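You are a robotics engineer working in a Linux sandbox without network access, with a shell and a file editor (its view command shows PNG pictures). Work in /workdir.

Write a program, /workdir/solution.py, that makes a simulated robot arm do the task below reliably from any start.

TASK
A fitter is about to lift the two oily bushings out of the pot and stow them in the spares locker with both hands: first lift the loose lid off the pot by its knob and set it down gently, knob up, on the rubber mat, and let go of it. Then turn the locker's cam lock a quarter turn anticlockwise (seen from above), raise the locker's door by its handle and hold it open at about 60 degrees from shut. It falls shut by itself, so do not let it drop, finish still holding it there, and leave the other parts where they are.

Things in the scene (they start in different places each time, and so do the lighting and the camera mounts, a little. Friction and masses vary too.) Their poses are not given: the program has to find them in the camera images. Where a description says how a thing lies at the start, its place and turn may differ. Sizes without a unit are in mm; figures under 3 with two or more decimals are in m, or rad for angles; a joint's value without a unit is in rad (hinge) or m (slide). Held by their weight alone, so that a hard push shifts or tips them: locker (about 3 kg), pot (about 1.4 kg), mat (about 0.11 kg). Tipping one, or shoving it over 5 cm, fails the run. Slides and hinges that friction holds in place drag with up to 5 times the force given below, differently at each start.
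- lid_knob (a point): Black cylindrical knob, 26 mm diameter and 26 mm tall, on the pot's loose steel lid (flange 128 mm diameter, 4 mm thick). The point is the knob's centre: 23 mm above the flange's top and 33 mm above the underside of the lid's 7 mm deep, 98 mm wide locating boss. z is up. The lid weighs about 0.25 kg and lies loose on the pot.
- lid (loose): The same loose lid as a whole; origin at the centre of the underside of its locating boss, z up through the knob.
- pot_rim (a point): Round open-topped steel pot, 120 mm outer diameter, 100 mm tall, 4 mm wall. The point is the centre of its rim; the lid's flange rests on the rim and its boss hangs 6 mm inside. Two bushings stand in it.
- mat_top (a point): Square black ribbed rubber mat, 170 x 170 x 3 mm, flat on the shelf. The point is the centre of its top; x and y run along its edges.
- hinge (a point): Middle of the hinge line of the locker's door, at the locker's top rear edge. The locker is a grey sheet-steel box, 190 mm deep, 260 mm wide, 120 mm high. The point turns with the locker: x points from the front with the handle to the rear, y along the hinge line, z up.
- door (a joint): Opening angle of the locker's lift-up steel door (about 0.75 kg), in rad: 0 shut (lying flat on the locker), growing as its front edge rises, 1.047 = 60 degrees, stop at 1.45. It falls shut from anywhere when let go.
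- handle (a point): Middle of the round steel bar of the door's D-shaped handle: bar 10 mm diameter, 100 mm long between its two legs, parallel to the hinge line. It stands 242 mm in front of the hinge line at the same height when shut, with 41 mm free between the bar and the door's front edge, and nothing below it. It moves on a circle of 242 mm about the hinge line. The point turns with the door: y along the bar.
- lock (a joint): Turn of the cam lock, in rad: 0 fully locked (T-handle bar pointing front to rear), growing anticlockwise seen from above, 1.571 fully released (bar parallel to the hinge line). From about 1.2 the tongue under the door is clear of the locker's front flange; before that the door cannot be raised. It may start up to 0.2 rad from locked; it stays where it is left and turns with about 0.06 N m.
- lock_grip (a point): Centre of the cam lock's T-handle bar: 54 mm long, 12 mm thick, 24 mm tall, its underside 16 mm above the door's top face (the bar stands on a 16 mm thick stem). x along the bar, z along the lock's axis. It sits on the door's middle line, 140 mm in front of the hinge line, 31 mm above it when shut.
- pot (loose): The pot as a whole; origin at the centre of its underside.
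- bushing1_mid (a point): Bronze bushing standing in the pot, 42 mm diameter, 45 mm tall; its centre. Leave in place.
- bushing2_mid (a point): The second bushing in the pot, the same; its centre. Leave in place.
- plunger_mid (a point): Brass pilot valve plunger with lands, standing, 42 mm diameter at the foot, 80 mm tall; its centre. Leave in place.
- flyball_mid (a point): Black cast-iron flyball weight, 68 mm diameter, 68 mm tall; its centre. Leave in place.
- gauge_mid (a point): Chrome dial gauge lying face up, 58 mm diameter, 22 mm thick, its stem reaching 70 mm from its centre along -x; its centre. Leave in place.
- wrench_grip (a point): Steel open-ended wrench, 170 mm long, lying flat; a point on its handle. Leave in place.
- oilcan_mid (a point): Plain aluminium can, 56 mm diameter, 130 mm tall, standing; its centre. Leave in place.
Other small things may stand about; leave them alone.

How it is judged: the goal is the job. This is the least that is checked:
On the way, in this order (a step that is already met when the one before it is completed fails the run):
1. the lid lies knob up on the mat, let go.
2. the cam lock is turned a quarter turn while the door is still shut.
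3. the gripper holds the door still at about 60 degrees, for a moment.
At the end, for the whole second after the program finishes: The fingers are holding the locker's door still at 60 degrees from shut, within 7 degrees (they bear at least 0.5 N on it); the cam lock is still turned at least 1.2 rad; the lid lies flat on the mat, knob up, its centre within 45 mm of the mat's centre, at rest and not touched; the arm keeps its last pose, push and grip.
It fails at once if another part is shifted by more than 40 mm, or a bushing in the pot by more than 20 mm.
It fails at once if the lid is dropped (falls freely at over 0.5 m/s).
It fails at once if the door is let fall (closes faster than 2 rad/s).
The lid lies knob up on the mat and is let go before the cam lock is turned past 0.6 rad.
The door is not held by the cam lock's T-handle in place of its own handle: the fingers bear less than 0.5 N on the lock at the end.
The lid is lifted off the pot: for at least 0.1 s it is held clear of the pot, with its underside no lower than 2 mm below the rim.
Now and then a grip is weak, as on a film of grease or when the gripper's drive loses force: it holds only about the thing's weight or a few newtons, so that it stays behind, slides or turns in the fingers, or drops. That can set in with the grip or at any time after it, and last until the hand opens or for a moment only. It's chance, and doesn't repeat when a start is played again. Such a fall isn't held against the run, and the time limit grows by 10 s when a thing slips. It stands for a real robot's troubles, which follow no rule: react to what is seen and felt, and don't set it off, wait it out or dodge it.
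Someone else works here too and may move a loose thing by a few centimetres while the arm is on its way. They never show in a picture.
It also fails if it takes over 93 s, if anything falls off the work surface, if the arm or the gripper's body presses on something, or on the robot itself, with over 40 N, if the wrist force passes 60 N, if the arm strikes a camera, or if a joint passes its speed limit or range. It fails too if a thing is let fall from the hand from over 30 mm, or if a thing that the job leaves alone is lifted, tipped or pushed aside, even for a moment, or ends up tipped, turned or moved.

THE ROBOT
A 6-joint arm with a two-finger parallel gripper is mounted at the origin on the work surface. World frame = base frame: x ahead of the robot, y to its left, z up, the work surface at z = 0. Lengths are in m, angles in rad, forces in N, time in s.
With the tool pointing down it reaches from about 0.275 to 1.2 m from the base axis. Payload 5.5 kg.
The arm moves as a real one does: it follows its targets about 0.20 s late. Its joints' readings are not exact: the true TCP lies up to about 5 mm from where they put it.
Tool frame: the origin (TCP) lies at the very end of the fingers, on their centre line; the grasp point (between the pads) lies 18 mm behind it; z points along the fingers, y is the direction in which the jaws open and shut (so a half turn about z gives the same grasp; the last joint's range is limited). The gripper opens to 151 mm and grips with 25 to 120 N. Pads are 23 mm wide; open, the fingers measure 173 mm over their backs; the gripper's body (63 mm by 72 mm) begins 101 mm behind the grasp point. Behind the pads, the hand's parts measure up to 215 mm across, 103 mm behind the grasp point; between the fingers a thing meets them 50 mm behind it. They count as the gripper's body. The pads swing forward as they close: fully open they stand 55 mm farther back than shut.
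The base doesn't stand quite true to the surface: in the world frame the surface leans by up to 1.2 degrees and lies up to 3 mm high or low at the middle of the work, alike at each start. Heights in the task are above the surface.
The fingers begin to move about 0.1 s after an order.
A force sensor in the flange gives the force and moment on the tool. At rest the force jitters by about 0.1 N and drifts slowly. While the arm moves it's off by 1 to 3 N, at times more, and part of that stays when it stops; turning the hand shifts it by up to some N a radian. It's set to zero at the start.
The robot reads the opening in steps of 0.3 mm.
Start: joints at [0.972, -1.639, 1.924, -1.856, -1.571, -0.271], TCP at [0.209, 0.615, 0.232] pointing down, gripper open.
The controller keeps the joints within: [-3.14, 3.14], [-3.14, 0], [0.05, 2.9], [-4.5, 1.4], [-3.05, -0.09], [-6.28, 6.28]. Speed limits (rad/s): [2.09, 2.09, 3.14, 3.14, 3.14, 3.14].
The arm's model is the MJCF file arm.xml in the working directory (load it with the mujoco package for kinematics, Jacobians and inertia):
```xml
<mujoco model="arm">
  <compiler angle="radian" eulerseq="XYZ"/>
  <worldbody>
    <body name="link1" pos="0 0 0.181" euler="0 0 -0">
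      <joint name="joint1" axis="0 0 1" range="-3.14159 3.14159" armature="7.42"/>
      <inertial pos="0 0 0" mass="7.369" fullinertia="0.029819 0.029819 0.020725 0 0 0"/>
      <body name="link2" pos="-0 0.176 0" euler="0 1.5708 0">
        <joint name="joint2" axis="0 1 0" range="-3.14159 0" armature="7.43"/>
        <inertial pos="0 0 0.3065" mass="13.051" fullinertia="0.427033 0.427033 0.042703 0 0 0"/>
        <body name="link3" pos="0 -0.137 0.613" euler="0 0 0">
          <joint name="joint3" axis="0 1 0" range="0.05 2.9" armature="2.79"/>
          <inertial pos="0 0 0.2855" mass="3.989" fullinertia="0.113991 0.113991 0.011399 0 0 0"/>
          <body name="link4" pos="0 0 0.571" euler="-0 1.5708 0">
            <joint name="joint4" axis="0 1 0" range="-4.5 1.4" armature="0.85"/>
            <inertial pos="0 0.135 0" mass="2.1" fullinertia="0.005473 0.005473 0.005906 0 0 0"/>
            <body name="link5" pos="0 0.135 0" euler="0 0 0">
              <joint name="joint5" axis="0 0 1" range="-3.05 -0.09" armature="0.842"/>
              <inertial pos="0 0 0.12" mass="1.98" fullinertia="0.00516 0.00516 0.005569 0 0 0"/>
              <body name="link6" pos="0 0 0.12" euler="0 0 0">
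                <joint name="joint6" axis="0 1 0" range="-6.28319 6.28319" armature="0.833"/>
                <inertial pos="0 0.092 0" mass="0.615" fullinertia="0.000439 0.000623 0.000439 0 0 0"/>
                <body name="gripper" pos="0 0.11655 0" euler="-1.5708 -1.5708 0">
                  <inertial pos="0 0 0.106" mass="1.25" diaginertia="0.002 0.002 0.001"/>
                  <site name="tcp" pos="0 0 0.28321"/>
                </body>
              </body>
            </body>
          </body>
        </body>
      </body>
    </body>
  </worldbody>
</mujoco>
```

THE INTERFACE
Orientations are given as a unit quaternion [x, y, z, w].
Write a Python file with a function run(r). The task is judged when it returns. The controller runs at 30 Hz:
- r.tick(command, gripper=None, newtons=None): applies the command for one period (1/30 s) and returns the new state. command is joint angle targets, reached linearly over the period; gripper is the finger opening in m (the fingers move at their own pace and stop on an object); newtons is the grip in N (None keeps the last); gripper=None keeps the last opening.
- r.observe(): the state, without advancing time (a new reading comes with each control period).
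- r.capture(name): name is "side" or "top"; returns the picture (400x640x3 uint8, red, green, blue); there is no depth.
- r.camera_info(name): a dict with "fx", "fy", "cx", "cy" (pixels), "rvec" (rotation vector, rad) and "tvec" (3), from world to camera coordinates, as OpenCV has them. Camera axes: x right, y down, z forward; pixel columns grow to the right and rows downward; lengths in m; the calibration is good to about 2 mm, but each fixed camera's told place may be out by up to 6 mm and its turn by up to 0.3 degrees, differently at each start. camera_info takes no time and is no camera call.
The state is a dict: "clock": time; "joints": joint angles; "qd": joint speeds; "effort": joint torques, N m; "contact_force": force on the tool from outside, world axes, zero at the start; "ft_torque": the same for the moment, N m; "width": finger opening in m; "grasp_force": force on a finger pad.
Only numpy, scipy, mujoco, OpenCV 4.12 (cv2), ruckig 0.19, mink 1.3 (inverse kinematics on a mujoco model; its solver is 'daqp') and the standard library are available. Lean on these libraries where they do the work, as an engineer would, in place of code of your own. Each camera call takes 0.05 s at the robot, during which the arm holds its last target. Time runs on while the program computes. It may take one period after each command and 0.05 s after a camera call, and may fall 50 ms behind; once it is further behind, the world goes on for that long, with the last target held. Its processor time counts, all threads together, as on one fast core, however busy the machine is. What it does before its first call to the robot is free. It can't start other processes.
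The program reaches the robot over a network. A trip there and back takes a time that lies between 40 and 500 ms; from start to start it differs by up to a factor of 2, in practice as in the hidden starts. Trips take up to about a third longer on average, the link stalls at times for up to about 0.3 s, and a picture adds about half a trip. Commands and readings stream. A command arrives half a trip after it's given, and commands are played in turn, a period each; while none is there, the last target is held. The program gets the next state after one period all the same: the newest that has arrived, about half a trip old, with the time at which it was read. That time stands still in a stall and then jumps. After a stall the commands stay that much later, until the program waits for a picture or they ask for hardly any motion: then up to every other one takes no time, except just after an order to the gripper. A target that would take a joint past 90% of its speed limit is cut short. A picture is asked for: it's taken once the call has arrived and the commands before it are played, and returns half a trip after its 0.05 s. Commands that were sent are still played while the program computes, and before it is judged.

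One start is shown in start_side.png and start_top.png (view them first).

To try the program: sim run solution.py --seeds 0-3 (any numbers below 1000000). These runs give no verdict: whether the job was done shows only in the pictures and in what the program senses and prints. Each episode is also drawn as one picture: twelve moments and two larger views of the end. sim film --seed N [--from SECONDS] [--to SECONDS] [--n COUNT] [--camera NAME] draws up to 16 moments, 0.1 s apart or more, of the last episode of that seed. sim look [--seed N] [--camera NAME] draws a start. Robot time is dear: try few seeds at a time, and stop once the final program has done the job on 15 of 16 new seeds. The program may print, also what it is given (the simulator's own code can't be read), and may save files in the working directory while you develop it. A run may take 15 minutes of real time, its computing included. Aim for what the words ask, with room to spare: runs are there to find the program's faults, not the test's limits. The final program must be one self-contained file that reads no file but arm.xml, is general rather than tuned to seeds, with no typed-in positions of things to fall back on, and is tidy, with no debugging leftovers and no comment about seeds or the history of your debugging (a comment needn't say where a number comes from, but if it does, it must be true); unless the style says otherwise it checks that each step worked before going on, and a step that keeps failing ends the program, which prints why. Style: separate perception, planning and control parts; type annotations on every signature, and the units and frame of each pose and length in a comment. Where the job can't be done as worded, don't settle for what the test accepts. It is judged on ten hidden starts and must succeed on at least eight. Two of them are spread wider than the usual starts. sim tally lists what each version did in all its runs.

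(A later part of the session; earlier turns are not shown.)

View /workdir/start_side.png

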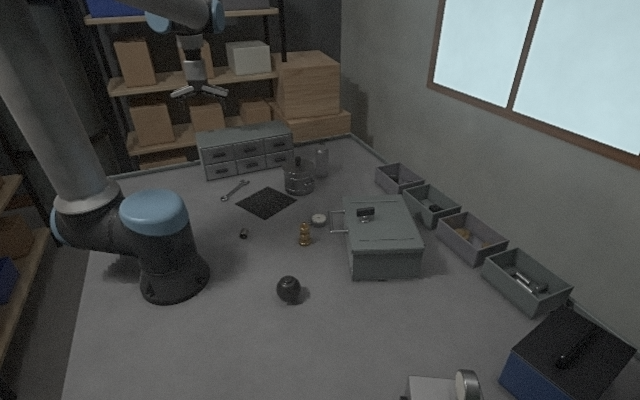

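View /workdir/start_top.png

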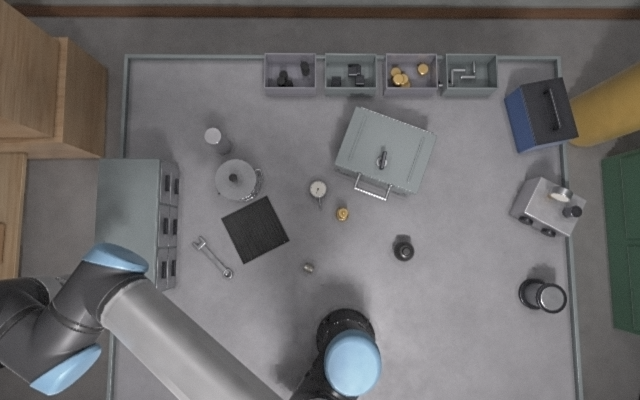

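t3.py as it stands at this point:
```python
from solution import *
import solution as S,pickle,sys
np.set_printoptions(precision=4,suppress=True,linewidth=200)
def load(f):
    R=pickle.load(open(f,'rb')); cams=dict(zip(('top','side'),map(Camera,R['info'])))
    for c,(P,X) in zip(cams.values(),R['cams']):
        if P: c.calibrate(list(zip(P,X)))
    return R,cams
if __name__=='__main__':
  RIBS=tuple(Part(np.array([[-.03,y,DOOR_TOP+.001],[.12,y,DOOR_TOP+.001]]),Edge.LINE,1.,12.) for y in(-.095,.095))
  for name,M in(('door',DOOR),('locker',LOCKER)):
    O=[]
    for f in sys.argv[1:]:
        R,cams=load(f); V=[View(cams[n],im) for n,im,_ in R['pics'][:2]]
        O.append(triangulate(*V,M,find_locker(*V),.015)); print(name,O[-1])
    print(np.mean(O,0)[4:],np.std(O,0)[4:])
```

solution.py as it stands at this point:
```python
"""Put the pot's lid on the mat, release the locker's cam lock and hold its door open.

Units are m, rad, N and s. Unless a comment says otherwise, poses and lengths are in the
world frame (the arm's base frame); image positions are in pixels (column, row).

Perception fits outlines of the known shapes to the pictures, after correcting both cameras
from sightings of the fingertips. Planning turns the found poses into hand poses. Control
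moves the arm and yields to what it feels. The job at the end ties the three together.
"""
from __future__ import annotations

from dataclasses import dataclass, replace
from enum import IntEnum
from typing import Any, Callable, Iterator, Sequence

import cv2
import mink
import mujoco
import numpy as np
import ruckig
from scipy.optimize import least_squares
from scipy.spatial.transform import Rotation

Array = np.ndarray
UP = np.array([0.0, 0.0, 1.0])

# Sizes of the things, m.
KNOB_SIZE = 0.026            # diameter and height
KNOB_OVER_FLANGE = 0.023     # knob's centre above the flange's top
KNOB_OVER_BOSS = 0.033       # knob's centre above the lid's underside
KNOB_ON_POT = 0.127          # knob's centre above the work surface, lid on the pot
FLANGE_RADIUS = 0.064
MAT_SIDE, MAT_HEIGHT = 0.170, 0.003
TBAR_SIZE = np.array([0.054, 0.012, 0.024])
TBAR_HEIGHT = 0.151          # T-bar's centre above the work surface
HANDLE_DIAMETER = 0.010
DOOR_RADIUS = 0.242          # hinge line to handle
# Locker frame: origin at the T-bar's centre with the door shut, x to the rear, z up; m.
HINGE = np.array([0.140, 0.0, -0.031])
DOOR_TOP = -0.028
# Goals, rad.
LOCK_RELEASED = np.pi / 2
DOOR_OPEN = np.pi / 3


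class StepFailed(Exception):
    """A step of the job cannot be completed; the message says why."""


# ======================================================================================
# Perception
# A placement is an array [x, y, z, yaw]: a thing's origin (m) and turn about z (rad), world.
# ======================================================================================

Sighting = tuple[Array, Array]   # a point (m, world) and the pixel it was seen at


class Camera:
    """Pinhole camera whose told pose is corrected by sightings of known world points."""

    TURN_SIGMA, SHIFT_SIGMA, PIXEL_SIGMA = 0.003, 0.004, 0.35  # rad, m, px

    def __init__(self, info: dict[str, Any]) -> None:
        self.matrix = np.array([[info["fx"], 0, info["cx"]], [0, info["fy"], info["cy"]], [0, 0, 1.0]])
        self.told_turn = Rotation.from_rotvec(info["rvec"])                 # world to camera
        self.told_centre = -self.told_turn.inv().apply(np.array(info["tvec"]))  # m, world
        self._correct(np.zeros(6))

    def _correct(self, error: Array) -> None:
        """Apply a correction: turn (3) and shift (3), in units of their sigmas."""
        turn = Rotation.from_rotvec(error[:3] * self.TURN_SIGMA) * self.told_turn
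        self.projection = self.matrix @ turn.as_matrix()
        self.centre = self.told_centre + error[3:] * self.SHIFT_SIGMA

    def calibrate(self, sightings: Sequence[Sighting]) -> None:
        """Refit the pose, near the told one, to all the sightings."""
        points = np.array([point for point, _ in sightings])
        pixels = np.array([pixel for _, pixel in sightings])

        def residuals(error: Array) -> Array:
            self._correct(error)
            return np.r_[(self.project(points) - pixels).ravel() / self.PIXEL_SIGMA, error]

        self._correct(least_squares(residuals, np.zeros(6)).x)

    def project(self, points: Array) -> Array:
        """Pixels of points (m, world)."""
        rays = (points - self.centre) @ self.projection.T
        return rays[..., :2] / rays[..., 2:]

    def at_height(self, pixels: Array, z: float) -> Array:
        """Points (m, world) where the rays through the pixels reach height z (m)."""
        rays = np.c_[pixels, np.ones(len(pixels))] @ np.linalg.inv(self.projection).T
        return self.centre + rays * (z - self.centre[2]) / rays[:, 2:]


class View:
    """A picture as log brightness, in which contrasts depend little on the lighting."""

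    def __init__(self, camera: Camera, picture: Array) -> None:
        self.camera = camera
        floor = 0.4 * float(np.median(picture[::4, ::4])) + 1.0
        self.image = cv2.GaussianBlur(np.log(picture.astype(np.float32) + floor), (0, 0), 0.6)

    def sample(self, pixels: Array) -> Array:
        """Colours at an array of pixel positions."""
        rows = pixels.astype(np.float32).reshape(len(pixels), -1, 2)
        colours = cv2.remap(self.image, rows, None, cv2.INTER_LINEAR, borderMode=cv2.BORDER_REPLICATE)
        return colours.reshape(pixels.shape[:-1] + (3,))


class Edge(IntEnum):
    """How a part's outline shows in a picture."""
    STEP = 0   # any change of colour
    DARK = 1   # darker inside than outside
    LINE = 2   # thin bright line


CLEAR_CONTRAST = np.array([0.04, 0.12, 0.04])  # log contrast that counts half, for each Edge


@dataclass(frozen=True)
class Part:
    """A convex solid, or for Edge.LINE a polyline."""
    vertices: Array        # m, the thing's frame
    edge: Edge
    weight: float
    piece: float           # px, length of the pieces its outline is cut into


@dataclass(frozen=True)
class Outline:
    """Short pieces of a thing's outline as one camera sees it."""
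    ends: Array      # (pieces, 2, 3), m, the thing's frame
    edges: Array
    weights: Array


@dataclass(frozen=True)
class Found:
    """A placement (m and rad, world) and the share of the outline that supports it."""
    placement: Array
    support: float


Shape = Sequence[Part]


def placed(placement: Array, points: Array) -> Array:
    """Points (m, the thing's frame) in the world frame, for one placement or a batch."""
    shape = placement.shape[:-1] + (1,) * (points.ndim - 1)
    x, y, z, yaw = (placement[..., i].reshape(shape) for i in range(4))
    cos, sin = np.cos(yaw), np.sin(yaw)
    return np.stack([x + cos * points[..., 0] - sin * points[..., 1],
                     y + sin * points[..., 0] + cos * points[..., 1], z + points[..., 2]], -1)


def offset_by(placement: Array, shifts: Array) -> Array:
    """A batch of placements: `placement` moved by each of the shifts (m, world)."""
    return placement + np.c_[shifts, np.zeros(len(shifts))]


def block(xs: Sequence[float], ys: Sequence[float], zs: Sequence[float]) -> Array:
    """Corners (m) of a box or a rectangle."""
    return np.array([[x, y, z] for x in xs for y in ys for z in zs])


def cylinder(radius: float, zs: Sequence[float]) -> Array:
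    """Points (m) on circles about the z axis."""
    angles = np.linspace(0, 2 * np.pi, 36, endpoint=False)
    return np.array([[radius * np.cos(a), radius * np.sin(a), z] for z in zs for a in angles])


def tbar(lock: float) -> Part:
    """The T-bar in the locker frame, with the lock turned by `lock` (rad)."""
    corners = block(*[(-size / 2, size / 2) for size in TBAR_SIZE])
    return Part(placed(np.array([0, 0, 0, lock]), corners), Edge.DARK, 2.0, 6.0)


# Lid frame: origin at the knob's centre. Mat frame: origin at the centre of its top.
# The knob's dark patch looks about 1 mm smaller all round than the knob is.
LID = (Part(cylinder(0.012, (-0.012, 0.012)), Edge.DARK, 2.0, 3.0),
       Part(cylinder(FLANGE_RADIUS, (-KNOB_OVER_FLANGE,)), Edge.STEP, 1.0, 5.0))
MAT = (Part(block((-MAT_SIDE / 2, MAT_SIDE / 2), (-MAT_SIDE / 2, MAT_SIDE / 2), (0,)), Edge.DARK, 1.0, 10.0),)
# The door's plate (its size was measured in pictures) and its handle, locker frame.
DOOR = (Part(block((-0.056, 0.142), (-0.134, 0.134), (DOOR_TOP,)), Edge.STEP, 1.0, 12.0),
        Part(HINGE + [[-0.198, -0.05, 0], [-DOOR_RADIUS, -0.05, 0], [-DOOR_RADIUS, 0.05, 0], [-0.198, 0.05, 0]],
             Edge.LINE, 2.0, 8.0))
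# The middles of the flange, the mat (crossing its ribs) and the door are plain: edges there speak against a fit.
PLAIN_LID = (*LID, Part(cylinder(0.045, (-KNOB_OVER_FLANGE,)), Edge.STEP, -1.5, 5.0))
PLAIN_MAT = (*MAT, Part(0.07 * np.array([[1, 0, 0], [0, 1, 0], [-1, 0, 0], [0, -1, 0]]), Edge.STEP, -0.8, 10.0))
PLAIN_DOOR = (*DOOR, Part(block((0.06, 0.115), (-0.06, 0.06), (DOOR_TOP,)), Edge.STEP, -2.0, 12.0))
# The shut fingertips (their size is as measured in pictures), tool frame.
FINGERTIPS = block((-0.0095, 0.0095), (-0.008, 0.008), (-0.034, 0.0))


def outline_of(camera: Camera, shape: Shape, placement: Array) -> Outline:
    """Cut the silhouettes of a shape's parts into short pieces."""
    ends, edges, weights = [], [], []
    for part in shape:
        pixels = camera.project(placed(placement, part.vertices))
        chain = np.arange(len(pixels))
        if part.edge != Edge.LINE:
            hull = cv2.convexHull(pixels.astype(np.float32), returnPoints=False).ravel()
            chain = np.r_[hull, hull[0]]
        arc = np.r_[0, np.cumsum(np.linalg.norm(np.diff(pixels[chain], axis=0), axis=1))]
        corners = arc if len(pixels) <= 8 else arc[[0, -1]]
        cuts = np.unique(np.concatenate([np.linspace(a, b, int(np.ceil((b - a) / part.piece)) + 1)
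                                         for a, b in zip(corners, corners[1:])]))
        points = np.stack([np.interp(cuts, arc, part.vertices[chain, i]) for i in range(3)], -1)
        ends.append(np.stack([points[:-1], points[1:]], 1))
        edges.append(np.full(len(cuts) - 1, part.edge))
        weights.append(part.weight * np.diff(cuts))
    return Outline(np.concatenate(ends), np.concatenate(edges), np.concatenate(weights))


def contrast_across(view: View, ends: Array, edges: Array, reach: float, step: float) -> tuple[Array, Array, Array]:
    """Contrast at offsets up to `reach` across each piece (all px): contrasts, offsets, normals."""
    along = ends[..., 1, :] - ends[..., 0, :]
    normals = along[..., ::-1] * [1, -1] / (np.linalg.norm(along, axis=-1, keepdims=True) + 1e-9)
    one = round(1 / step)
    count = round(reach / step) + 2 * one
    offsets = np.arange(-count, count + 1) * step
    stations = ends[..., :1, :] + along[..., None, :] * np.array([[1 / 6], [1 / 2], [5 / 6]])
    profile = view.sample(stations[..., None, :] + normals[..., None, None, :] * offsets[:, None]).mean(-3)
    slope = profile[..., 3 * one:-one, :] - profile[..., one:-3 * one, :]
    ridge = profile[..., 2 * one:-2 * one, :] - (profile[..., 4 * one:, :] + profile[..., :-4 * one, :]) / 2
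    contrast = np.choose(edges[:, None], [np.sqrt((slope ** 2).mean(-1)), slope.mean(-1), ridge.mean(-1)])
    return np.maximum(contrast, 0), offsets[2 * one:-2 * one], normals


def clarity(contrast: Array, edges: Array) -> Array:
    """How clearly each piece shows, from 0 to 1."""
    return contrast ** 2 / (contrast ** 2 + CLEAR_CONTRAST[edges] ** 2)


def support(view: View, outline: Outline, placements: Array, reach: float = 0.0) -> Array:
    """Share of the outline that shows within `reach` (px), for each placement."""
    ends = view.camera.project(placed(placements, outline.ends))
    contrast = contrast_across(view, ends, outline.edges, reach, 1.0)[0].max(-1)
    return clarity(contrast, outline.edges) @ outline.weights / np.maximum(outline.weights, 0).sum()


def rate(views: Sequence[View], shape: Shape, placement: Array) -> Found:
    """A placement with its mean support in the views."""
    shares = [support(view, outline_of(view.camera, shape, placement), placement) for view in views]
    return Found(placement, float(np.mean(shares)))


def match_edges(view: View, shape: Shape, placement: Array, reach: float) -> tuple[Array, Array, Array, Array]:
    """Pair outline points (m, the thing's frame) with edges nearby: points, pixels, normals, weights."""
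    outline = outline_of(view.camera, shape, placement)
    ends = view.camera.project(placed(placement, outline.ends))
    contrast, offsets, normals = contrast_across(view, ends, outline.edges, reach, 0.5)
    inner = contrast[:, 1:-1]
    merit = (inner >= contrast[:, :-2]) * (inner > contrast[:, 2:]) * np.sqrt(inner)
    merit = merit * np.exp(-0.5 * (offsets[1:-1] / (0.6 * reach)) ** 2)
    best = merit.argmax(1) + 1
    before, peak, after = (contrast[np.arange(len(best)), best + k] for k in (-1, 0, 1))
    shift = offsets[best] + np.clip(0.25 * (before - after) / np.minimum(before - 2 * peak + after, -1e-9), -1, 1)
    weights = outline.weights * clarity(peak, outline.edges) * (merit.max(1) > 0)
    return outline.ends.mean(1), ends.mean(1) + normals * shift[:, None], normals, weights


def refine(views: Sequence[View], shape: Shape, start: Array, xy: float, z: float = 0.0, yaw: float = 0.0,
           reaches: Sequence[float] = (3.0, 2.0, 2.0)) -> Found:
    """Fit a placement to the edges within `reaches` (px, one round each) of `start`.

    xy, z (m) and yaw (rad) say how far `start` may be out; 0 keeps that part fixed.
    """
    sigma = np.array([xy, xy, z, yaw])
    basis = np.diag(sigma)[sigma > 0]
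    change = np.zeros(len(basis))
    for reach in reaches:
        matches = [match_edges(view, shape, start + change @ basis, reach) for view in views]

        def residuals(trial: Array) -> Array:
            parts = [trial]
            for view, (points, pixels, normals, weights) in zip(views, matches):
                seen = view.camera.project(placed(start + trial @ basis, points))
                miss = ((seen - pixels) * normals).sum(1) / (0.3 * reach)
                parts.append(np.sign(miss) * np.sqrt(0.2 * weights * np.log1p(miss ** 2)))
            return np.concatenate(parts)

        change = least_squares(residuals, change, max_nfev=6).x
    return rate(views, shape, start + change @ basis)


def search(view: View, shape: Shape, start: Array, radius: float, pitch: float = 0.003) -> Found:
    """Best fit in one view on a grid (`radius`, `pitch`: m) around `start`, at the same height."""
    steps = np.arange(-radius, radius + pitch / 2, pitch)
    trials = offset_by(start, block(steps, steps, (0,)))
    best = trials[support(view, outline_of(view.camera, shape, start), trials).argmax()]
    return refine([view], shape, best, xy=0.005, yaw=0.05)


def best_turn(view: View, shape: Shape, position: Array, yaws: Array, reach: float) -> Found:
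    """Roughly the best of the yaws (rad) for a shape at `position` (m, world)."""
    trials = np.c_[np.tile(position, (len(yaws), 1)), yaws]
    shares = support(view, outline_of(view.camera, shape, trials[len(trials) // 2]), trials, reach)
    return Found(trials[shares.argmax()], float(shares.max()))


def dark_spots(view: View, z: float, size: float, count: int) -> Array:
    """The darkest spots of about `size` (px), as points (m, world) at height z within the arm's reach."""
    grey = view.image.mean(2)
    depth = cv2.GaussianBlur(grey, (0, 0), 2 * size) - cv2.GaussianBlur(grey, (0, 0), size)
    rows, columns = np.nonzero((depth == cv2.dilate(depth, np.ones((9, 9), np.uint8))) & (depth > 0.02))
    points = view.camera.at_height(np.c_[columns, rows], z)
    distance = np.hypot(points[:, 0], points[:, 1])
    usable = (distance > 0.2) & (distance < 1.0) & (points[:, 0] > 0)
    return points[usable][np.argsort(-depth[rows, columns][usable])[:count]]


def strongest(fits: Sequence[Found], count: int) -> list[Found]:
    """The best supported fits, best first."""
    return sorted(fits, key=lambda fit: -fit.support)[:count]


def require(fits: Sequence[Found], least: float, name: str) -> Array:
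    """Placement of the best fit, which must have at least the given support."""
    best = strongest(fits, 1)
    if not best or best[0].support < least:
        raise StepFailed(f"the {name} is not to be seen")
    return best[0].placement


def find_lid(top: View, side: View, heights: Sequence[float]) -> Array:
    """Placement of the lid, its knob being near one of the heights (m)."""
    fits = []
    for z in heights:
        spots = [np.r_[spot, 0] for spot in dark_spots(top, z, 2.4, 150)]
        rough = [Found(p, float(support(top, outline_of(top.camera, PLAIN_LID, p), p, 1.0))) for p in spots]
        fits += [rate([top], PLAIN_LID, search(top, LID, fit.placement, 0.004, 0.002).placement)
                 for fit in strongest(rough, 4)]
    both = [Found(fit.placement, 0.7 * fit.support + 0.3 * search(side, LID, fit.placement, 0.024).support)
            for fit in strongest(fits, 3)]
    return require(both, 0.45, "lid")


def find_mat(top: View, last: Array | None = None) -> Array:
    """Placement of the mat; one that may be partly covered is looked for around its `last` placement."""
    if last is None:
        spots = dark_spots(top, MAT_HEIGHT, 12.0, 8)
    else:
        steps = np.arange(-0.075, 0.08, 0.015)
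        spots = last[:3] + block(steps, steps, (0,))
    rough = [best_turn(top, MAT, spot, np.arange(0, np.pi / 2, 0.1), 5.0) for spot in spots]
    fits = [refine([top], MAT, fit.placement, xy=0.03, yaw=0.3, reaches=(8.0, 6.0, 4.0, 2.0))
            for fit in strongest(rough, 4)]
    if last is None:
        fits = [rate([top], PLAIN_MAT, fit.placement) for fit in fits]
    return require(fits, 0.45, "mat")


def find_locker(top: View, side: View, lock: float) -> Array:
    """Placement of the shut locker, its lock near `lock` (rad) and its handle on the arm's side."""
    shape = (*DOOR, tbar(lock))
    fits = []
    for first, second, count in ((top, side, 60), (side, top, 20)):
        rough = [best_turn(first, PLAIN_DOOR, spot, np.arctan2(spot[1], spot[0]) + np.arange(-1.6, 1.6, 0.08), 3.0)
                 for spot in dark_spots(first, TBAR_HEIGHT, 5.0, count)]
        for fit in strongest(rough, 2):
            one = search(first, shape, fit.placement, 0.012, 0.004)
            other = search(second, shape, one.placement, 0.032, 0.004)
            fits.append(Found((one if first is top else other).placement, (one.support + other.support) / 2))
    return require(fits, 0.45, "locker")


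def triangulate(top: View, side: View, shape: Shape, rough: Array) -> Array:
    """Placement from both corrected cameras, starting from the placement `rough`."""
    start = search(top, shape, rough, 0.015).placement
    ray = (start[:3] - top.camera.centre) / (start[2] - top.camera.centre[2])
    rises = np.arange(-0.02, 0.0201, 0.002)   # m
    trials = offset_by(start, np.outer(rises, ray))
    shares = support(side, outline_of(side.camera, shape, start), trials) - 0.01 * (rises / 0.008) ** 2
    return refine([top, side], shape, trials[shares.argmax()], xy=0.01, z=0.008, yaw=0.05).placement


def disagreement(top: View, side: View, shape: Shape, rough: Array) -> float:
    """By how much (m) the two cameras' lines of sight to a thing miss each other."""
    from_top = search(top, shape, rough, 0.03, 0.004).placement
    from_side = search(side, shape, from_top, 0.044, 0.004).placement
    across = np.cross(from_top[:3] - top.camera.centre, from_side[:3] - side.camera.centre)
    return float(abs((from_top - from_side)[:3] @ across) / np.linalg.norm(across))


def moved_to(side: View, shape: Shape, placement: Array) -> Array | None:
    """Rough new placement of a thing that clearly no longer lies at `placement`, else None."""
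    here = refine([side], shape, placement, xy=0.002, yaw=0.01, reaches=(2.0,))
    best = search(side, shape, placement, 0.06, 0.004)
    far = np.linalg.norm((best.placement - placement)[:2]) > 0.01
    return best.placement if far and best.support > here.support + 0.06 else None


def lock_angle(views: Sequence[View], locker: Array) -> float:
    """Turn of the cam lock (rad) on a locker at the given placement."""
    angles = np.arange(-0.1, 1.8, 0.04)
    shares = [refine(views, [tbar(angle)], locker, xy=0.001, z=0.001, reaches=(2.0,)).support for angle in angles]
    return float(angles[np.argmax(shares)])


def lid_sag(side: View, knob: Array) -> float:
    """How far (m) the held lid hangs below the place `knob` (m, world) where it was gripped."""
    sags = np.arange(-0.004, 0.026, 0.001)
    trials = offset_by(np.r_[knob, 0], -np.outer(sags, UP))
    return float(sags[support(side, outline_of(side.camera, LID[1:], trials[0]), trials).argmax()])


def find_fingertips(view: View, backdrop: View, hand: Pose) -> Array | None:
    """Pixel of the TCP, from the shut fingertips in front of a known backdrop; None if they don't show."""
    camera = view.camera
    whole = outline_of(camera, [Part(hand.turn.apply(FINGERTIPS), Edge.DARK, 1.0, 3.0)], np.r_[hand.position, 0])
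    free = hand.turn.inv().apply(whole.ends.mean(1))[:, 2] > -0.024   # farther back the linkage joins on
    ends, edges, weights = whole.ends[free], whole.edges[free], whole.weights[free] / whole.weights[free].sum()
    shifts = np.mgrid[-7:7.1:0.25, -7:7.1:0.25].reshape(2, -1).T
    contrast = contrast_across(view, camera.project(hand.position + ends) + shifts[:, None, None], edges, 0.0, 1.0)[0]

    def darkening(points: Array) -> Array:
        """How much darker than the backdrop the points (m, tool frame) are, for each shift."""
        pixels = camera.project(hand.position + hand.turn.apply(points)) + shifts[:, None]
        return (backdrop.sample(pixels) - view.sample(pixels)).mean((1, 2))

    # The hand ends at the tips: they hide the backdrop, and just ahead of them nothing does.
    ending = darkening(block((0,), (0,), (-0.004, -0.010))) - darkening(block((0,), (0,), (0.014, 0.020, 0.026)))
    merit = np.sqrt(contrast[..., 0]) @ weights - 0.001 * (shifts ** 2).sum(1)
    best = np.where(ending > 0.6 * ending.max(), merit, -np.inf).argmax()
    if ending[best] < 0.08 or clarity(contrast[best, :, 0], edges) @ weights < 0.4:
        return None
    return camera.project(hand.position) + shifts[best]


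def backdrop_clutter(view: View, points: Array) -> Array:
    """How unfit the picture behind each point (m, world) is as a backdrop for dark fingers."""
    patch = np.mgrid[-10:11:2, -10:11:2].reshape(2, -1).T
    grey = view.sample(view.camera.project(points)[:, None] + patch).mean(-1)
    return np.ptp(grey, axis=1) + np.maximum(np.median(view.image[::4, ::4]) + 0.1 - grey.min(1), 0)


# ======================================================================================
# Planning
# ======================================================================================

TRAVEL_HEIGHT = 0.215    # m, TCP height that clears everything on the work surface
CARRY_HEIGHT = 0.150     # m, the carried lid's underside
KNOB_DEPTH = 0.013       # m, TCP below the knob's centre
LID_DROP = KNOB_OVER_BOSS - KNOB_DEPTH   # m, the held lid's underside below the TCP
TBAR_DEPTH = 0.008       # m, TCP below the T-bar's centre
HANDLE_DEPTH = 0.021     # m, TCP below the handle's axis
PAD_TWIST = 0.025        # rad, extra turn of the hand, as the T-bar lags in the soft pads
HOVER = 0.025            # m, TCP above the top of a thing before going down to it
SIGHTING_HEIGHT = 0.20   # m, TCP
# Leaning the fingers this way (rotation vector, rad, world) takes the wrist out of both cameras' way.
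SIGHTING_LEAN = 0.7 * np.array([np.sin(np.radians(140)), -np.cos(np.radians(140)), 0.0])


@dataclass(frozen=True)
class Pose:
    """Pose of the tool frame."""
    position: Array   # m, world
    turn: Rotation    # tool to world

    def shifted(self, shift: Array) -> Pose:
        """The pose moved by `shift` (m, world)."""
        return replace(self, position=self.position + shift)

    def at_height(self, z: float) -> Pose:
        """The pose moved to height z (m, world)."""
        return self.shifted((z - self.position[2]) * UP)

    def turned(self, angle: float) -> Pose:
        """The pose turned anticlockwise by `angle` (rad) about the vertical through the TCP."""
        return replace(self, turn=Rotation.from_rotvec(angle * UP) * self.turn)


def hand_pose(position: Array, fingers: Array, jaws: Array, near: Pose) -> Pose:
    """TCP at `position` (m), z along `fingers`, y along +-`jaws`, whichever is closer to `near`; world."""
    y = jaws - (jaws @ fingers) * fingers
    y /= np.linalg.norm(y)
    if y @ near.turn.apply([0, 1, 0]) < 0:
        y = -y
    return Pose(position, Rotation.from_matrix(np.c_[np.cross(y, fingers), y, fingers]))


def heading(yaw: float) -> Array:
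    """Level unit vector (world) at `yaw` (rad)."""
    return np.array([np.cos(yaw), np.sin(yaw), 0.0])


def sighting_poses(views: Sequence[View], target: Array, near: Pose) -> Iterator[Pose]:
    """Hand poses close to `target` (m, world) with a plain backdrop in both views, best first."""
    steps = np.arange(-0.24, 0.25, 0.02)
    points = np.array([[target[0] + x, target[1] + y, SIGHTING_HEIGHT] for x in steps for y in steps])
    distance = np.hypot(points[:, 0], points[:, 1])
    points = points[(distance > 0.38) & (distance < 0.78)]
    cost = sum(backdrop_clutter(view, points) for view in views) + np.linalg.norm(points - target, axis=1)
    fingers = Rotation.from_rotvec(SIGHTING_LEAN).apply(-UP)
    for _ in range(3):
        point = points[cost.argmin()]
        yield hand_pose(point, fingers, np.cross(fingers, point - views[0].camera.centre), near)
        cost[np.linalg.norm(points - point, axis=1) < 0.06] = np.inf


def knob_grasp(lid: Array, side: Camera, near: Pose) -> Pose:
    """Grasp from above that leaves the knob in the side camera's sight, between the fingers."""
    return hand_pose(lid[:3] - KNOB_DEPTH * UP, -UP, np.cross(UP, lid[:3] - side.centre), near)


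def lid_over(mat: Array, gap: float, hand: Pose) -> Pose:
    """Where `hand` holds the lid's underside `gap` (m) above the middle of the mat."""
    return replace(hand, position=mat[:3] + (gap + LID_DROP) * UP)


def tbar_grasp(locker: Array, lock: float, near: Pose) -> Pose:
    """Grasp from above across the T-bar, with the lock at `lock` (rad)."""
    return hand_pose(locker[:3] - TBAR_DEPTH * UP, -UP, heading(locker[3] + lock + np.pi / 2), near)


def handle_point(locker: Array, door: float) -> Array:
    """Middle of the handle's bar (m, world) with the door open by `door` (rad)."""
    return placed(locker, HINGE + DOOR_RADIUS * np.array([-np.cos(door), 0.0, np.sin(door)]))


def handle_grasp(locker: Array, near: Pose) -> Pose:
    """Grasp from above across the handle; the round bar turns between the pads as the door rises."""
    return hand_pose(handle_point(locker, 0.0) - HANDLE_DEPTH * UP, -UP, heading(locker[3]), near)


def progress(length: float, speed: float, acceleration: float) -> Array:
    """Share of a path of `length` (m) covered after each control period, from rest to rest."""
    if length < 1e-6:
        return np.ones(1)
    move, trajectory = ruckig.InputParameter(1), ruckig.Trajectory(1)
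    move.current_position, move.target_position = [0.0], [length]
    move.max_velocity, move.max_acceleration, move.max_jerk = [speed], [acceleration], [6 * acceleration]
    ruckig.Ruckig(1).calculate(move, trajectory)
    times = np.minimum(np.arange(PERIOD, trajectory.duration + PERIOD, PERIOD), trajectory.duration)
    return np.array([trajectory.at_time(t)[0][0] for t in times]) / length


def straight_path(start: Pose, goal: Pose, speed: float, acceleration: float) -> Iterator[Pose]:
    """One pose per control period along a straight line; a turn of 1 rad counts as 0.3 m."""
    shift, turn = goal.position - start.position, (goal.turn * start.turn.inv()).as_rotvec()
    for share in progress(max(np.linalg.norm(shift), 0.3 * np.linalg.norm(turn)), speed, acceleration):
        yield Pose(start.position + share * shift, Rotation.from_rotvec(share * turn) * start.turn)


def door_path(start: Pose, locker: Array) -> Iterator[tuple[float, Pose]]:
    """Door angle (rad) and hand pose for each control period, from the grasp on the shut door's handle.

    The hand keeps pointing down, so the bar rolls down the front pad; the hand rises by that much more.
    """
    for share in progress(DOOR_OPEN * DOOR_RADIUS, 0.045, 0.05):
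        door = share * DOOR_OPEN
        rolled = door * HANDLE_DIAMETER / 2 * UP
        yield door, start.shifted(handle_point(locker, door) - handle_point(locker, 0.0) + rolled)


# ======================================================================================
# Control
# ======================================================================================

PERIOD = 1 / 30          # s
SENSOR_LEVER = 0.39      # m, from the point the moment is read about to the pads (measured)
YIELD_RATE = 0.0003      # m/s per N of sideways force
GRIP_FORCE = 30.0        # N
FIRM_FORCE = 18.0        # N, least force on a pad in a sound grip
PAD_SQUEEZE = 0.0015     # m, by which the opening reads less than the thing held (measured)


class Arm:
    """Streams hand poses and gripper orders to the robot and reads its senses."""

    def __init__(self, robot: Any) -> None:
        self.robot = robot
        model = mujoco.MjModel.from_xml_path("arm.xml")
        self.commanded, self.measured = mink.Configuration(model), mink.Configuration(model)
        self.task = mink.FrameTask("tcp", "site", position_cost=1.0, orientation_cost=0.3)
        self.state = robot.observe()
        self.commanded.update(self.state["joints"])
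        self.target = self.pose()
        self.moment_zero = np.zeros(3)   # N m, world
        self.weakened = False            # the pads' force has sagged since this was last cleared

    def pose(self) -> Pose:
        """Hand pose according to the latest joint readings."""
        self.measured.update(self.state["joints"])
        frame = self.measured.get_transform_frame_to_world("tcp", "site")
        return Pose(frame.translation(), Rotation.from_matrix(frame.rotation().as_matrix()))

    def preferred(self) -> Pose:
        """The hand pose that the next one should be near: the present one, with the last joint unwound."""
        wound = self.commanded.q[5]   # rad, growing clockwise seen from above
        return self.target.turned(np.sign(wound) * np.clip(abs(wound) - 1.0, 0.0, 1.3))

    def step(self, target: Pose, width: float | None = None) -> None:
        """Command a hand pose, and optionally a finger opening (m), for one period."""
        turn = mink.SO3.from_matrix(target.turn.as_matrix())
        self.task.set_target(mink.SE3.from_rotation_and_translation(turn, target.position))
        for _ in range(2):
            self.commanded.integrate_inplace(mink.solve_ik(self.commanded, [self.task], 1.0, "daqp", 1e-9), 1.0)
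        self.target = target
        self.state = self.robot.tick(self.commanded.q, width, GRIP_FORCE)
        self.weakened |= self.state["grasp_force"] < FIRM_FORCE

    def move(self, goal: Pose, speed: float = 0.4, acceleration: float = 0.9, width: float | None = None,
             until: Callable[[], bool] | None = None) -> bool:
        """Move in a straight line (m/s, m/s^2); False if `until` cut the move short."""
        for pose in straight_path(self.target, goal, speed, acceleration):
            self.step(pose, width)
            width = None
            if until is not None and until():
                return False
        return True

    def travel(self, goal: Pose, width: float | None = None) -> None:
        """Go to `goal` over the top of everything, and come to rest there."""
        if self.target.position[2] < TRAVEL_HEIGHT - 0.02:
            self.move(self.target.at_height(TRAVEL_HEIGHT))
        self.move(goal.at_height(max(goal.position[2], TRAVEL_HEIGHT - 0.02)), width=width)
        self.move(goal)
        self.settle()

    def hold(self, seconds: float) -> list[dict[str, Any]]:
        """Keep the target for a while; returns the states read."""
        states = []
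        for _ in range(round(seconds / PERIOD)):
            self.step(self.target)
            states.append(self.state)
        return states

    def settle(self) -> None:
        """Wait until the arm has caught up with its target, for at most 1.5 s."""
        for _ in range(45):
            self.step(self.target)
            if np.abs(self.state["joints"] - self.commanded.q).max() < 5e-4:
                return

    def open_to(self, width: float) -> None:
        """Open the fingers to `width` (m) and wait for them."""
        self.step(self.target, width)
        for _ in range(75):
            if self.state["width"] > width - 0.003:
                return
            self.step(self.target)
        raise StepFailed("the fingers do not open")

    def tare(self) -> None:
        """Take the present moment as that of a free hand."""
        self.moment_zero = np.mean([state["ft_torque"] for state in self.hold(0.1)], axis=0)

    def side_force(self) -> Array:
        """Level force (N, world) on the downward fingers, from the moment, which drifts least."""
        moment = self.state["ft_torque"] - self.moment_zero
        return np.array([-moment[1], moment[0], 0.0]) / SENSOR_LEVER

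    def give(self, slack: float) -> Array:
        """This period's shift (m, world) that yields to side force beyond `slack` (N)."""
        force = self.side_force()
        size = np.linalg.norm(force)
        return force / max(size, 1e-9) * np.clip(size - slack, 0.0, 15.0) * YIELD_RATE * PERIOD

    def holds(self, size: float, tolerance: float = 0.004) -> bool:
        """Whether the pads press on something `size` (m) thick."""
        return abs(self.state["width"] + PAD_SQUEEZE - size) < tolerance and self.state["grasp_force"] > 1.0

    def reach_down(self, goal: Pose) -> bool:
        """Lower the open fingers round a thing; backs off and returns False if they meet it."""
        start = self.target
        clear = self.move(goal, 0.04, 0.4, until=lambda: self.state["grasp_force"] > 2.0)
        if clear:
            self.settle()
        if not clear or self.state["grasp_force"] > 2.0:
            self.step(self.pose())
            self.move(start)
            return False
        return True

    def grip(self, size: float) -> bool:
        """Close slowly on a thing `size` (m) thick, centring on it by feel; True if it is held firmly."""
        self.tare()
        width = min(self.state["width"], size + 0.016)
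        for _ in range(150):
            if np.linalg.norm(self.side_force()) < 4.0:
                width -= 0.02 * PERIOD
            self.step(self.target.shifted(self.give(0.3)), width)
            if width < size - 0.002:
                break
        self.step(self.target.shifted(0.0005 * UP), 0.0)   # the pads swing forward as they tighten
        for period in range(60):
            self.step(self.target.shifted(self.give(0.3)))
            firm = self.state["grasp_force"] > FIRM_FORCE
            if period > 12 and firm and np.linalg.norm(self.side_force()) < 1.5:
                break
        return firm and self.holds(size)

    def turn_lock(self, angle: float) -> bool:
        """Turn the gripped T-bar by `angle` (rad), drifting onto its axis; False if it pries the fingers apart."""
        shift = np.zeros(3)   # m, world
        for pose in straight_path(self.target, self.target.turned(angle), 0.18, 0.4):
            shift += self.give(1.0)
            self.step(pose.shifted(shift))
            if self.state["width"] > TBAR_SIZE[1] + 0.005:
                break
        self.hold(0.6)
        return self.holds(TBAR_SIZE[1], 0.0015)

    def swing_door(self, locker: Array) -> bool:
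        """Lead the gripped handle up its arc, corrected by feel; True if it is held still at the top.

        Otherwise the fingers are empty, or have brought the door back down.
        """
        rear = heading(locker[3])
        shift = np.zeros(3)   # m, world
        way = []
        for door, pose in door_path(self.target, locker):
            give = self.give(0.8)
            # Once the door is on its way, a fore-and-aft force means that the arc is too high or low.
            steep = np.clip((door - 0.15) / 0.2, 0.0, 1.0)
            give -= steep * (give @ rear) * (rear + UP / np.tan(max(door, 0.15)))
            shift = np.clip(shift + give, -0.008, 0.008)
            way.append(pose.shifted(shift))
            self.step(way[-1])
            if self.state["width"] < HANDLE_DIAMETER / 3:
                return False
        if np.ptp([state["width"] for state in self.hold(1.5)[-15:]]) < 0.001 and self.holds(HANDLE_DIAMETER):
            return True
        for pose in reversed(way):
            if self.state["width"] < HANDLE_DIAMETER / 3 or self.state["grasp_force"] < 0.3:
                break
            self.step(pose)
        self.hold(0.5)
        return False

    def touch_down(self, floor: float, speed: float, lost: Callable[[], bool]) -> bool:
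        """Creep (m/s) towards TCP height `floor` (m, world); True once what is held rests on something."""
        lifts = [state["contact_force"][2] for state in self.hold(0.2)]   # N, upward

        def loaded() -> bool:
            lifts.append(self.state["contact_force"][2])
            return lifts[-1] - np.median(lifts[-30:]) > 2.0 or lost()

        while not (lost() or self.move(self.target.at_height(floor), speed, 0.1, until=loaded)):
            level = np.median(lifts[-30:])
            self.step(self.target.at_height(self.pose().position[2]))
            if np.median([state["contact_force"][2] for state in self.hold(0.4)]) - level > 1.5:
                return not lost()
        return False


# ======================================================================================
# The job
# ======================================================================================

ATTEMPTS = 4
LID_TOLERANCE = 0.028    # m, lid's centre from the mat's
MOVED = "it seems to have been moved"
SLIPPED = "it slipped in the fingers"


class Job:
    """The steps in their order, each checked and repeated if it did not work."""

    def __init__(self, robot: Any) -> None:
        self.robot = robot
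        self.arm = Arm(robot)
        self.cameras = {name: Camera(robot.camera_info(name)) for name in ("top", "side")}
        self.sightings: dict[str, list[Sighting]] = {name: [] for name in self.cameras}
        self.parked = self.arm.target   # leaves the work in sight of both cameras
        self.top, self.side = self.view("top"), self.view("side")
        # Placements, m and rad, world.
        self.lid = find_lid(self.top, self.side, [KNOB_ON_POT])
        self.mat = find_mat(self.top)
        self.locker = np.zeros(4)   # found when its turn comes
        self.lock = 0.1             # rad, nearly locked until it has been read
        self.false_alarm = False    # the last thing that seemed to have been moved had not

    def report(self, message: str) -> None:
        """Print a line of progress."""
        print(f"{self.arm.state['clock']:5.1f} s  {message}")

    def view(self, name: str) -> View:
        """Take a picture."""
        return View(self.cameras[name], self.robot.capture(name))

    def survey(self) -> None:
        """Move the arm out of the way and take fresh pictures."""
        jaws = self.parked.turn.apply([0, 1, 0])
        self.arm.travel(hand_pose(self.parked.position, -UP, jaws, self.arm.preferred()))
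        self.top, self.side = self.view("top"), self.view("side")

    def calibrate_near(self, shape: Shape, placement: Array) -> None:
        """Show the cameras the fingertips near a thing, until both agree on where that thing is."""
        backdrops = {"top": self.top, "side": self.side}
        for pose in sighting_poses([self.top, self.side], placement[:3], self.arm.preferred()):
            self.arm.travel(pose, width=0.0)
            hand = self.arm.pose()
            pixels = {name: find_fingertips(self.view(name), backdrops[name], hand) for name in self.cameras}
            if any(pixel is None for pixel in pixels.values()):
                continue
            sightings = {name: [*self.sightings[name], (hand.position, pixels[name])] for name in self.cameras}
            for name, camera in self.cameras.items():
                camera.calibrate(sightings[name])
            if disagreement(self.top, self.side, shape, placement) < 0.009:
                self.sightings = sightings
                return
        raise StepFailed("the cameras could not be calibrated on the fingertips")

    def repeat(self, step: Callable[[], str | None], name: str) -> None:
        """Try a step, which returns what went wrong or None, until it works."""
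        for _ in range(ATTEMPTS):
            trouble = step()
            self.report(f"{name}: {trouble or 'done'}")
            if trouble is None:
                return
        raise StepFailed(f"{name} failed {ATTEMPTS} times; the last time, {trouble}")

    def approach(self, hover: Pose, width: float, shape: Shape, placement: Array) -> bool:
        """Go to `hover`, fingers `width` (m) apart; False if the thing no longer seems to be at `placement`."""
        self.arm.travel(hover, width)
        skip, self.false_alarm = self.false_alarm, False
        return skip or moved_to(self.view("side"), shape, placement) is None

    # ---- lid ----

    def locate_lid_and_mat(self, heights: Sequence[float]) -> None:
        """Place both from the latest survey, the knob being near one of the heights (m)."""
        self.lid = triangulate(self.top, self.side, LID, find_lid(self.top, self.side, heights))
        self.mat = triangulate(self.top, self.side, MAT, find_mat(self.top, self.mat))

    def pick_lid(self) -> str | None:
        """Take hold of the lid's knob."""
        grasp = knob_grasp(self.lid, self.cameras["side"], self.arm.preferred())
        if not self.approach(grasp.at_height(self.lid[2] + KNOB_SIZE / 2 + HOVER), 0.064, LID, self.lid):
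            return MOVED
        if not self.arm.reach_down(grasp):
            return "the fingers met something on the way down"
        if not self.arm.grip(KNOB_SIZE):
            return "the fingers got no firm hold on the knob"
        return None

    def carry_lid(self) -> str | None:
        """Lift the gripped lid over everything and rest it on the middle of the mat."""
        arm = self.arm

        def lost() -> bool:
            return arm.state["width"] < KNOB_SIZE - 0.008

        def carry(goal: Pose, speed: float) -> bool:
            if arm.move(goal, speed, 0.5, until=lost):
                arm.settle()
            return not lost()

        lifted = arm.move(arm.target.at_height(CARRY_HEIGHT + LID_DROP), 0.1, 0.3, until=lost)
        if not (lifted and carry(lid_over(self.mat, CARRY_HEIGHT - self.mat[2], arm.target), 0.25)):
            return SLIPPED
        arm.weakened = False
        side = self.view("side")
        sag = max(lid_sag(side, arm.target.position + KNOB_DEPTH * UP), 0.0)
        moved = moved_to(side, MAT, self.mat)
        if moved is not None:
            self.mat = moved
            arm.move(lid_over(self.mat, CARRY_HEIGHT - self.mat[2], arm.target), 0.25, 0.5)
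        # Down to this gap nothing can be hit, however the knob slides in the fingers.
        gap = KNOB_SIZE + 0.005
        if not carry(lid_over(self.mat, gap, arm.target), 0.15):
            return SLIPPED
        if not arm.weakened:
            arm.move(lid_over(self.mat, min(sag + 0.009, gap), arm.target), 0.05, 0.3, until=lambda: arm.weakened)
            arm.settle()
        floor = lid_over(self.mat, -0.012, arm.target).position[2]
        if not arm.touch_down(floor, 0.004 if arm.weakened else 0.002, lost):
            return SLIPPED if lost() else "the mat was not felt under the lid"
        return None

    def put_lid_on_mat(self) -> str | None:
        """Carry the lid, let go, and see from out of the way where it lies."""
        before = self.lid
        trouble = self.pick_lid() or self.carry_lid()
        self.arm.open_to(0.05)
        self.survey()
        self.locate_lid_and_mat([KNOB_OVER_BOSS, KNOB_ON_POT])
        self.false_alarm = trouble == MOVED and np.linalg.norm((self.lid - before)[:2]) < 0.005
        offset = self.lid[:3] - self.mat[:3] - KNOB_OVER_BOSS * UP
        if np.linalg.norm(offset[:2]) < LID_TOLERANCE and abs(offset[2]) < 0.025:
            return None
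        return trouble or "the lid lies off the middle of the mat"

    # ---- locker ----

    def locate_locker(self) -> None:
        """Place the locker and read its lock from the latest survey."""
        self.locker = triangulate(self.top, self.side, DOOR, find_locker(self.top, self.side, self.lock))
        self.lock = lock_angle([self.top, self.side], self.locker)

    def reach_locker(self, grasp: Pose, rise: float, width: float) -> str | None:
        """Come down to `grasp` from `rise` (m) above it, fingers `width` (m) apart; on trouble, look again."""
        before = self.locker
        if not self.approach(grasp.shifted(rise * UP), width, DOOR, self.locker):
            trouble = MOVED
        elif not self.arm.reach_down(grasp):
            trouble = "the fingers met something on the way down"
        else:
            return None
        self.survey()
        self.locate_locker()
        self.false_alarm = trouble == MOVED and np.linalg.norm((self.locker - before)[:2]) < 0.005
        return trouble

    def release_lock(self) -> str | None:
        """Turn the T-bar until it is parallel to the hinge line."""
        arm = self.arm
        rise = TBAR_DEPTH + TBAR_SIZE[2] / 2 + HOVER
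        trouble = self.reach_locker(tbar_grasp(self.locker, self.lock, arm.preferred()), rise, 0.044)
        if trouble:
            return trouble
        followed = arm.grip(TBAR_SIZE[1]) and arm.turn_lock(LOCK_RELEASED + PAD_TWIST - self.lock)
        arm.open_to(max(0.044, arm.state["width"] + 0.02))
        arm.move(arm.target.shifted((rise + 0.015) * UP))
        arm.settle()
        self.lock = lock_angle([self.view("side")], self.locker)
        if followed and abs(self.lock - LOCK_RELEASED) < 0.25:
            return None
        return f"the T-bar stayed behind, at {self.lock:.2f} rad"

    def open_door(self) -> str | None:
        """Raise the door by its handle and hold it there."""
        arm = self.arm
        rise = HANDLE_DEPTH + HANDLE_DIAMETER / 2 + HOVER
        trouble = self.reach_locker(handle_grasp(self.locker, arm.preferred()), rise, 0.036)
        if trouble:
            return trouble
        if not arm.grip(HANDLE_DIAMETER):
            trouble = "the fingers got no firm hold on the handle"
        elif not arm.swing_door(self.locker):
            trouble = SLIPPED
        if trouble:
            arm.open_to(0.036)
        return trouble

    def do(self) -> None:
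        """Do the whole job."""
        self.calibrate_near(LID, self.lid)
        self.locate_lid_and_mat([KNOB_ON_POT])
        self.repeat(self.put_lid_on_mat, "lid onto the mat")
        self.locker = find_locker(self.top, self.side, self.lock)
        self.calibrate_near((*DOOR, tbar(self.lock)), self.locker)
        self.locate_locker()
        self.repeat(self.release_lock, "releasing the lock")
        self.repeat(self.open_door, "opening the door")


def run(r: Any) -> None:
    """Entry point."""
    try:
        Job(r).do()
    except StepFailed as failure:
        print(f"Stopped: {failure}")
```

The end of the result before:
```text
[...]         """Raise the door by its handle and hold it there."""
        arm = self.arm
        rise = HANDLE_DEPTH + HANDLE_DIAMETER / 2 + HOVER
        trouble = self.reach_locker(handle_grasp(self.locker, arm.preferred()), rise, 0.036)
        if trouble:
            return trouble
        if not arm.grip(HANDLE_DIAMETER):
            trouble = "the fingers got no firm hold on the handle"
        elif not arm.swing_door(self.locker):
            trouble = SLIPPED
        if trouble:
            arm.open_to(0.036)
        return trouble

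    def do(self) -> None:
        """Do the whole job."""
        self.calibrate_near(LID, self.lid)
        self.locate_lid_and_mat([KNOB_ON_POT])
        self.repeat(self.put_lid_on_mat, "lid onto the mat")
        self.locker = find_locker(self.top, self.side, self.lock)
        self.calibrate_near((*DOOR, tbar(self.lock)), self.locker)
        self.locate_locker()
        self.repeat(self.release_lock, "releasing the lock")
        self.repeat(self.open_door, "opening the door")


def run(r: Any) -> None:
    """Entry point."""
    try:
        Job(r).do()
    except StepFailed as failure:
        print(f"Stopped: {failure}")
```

```bash
cd /workdir; python - <<'E'
s=open('solution.py').read()
def rep(a,b):
    global s
    assert a in s,a
    s=s.replace(a,b)
def sec(a,b,new):
    global s
    i=s.index(a); j=s.index(b,i); s=s[:i]+new+s[j:]
sec("        for period in range(60):","    def turn_lock",'''        last_loose = self.state["clock"]
        for _ in range(60):
            self.step(self.target.shifted(self.give(0.3)))
            if not self.holds(size):
                last_loose = self.state["clock"]
            elif self.state["clock"] > last_loose + 0.35 and np.linalg.norm(self.side_force()) < 1.5:
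                break
        return self.holds(size) and self.state["grasp_force"] > FIRM_FORCE

''')
rep("def holds(self, size: float, tolerance: float = 0.004)","def holds(self, size: float, tolerance: float = 0.0025)")
rep('''        def carry(goal: Pose, speed: float) -> bool:
''','''        def carry(goal: Pose, speed: float) -> bool:
            """Go to `goal` (world) at `speed` (m/s); False if the lid is lost."""
''')
rep("self.holds(HANDLE_DIAMETER):","self.holds(HANDLE_DIAMETER, 0.004):")
rep("PERIOD = 1 / 30          # s\n","")
rep("TRAVEL_HEIGHT = 0.215 ","PERIOD = 1 / 30          # s, of the controller\nTRAVEL_HEIGHT = 0.215 ")
rep('''        if self.target.position[2] < TRAVEL_HEIGHT - 0.02:
            self.move(self.target.at_height(TRAVEL_HEIGHT))
        self.move(goal.at_height(max(goal.position[2], TRAVEL_HEIGHT - 0.02)), width=width)
''','''        if self.target.position[2] < TRAVEL_HEIGHT - 0.001:
            self.move(self.target.at_height(TRAVEL_HEIGHT + 0.015))
        self.move(goal.at_height(max(goal.position[2], TRAVEL_HEIGHT)), width=width)
''')
rep("TRAVEL_HEIGHT = 0.215 ","TRAVEL_HEIGHT = 0.198 ")
rep('"""Go to `goal` over the top of everything, and come to rest there."""','"""Go to `goal` over the top of everything, opening to `width` (m) on the way, and come to rest."""')
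rep('''        gap = KNOB_SIZE + 0.005
''','''        gap = KNOB_SIZE + 0.005   # m
''')
rep('''        rise = TBAR_DEPTH + TBAR_SIZE[2] / 2 + HOVER
''','''        rise = TBAR_DEPTH + TBAR_SIZE[2] / 2 + HOVER   # m
''')
rep('''        rise = HANDLE_DEPTH + HANDLE_DIAMETER / 2 + HOVER
''','''        rise = HANDLE_DEPTH + HANDLE_DIAMETER / 2 + HOVER   # m
''')
rep('"""Corners (m) of a box or a rectangle."""','"""All points (m) with these coordinates: the corners of a box, or a grid."""')
rep("world frame (the arm's base frame); image positions are in pixels (column, row).","world frame (the arm's base frame); image positions are in pixels (column, row). A Pose is\nthat of the tool frame (origin at the TCP, z along the fingers, y along the jaws' travel).")
open('solution.py','w').write(s)
E
cat > t7.py <<'E'
from t3 import *
import glob
from multiprocessing import Pool
def one(f):
    cv2.setNumThreads(1); rng=np.random.default_rng(0)
    R=pickle.load(open(f,'rb'))
    if 'cams' not in R or not any('swing' in e[0] for e in R['log']): return None
    R,cams=load(f); C=R['calls']; tr=[c[2] for c in C if c[0]=='triangulate']; mv=[c for c in C if c[0]=='moved_to']
    if len(mv)!=4: return None
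    o=[]
    for c,M,p in zip(mv,(LID,MAT,DOOR,DOOR),(tr[0],tr[3],tr[-1],tr[-1])):
        v=View(cams['side'],R['pics'][c[1]-1][1]); row=[moved_to(v,M,p) is not None]
        for d in(.015,.025,.04): row.append(np.mean([moved_to(v,M,p+np.r_[d*heading(a),0]) is not None for a in np.arange(6)*1.047+rng.random()]))
        o.append(row)
    return o
if __name__=='__main__':
    O=np.array([o for o in Pool(4).map(one,glob.glob('old/r_*')) if o]); print(len(O)); print(O.mean(0))
E
OMP_NUM_THREADS=1 python t7.py; mv data/r_* old; cat solution.py devtail.py > dev.py; sim run dev.py --seeds 20-23 | grep -v -e 'moved_to None' -e find_fing -e disagr -e triang -e drawn
```

```text
10
[[0.1    0.95   1.     1.    ]
 [0.     0.9833 1.     1.    ]
 [0.     1.     1.     1.    ]
 [0.     0.9667 1.     1.    ]]
seed 20: ran (61.11 s, 2.23 s of it while the program computed)
  peaks (forces smoothed over 0.04 s; joint_speed as a share of its limit): {'wrist_N': 6.51, 'joint_speed': 0.61}; upsets: ['mat was moved 26 mm at 1.6 s']
  printed:
             grip 10.8s True shift mm [ 0.0444 -0.0149  0.5   ] w 24.3 F 29.8
             lid_sag 0.004  (0.00s)
             moved_to [0.3942 0.3824 0.0033 0.0373]  (0.04s)
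             touch 23.8s True after mm 10.4
     27.2 s  lid onto the mat: done
             lock_angle 0.13999999999999999  (0.33s)
             grip 39.6s True shift mm [ 0.3283 -0.5175  0.5   ] w 10.4 F 29.4
             lock_angle 1.54  (0.18s)
     45.0 s  releasing the lock: done
             grip 51.1s True shift mm [0.6146 0.1569 0.5   ] w 7.6 F 29.9
     59.4 s  opening the door: done
    data/r_6485553300.pkl
seed 21: ran (62.38 s, 2.25 s of it while the program computed)
  peaks (forces smoothed over 0.04 s; joint_speed as a share of its limit): {'wrist_N': 8.26, 'joint_speed': 0.62}
  printed:
             grip 11.3s True shift mm [ 0.0255 -0.0237  0.5   ] w 24.3 F 29.8
             lid_sag 0.001  (0.00s)
             touch 23.1s True after mm 8.4
     26.7 s  lid onto the mat: done
             lock_angle 0.13999999999999999  (0.28s)
             grip 40.1s True shift mm [ 0.1475 -0.7823  0.5   ] w 10.1 F 29.8
             lock_angle 1.5  (0.26s)
     45.5 s  releasing the lock: done
             grip 52.2s True shift mm [0.7327 0.0223 0.5   ] w 7.6 F 30.1
     60.4 s  opening the door: done
    data/r_6488559282.pkl
seed 22: ran (61.39 s, 2.35 s of it while the program computed)
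  peaks (forces smoothed over 0.04 s; joint_speed as a share of its limit): {'wrist_N': 9.9, 'joint_speed': 0.65}
  printed:
             grip 11.7s True shift mm [ 0.0253 -0.0277  0.5   ] w 24.3 F 29.8
             lid_sag -0.002  (0.00s)
             touch 22.0s True after mm 6.1
     25.8 s  lid onto the mat: done
             lock_angle 0.18000000000000002  (0.29s)
             grip 38.9s True shift mm [-0.1231 -0.7057  0.5   ] w 10.1 F 29.5
             lock_angle 1.5  (0.26s)
     44.2 s  releasing the lock: done
             grip 51.2s True shift mm [ 0.4013 -0.1447  0.5   ] w 7.6 F 30.1
     59.4 s  opening the door: done
    data/r_6487789949.pkl
seed 23: ran (60.13 s, 1.92 s of it while the program computed)
  peaks (forces smoothed over 0.04 s; joint_speed as a share of its limit): {'wrist_N': 7.22, 'joint_speed': 0.61}; upsets: ['mat was moved 27 mm at 7.6 s']
  printed:
             grip 10.2s True shift mm [ 0.0369 -0.0327  0.5   ] w 24.3 F 29.7
             lid_sag -0.004  (0.00s)
             moved_to [0.6119 0.2051 0.0059 1.3667]  (0.04s)
             touch 21.8s True after mm 7.4
     25.9 s  lid onto the mat: done
             lock_angle 0.18000000000000002  (0.26s)
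             grip 38.6s True shift mm [ 0.0647 -0.8052  0.5   ] w 10.1 F 29.9
             lock_angle 1.5  (0.16s)
     43.9 s  releasing the lock: done
             grip 50.2s True shift mm [ 0.6952 -0.049   0.5   ] w 7.6 F 30.1
     58.4 s  opening the door: done
    data/r_6482525251.pkl
4 run
```

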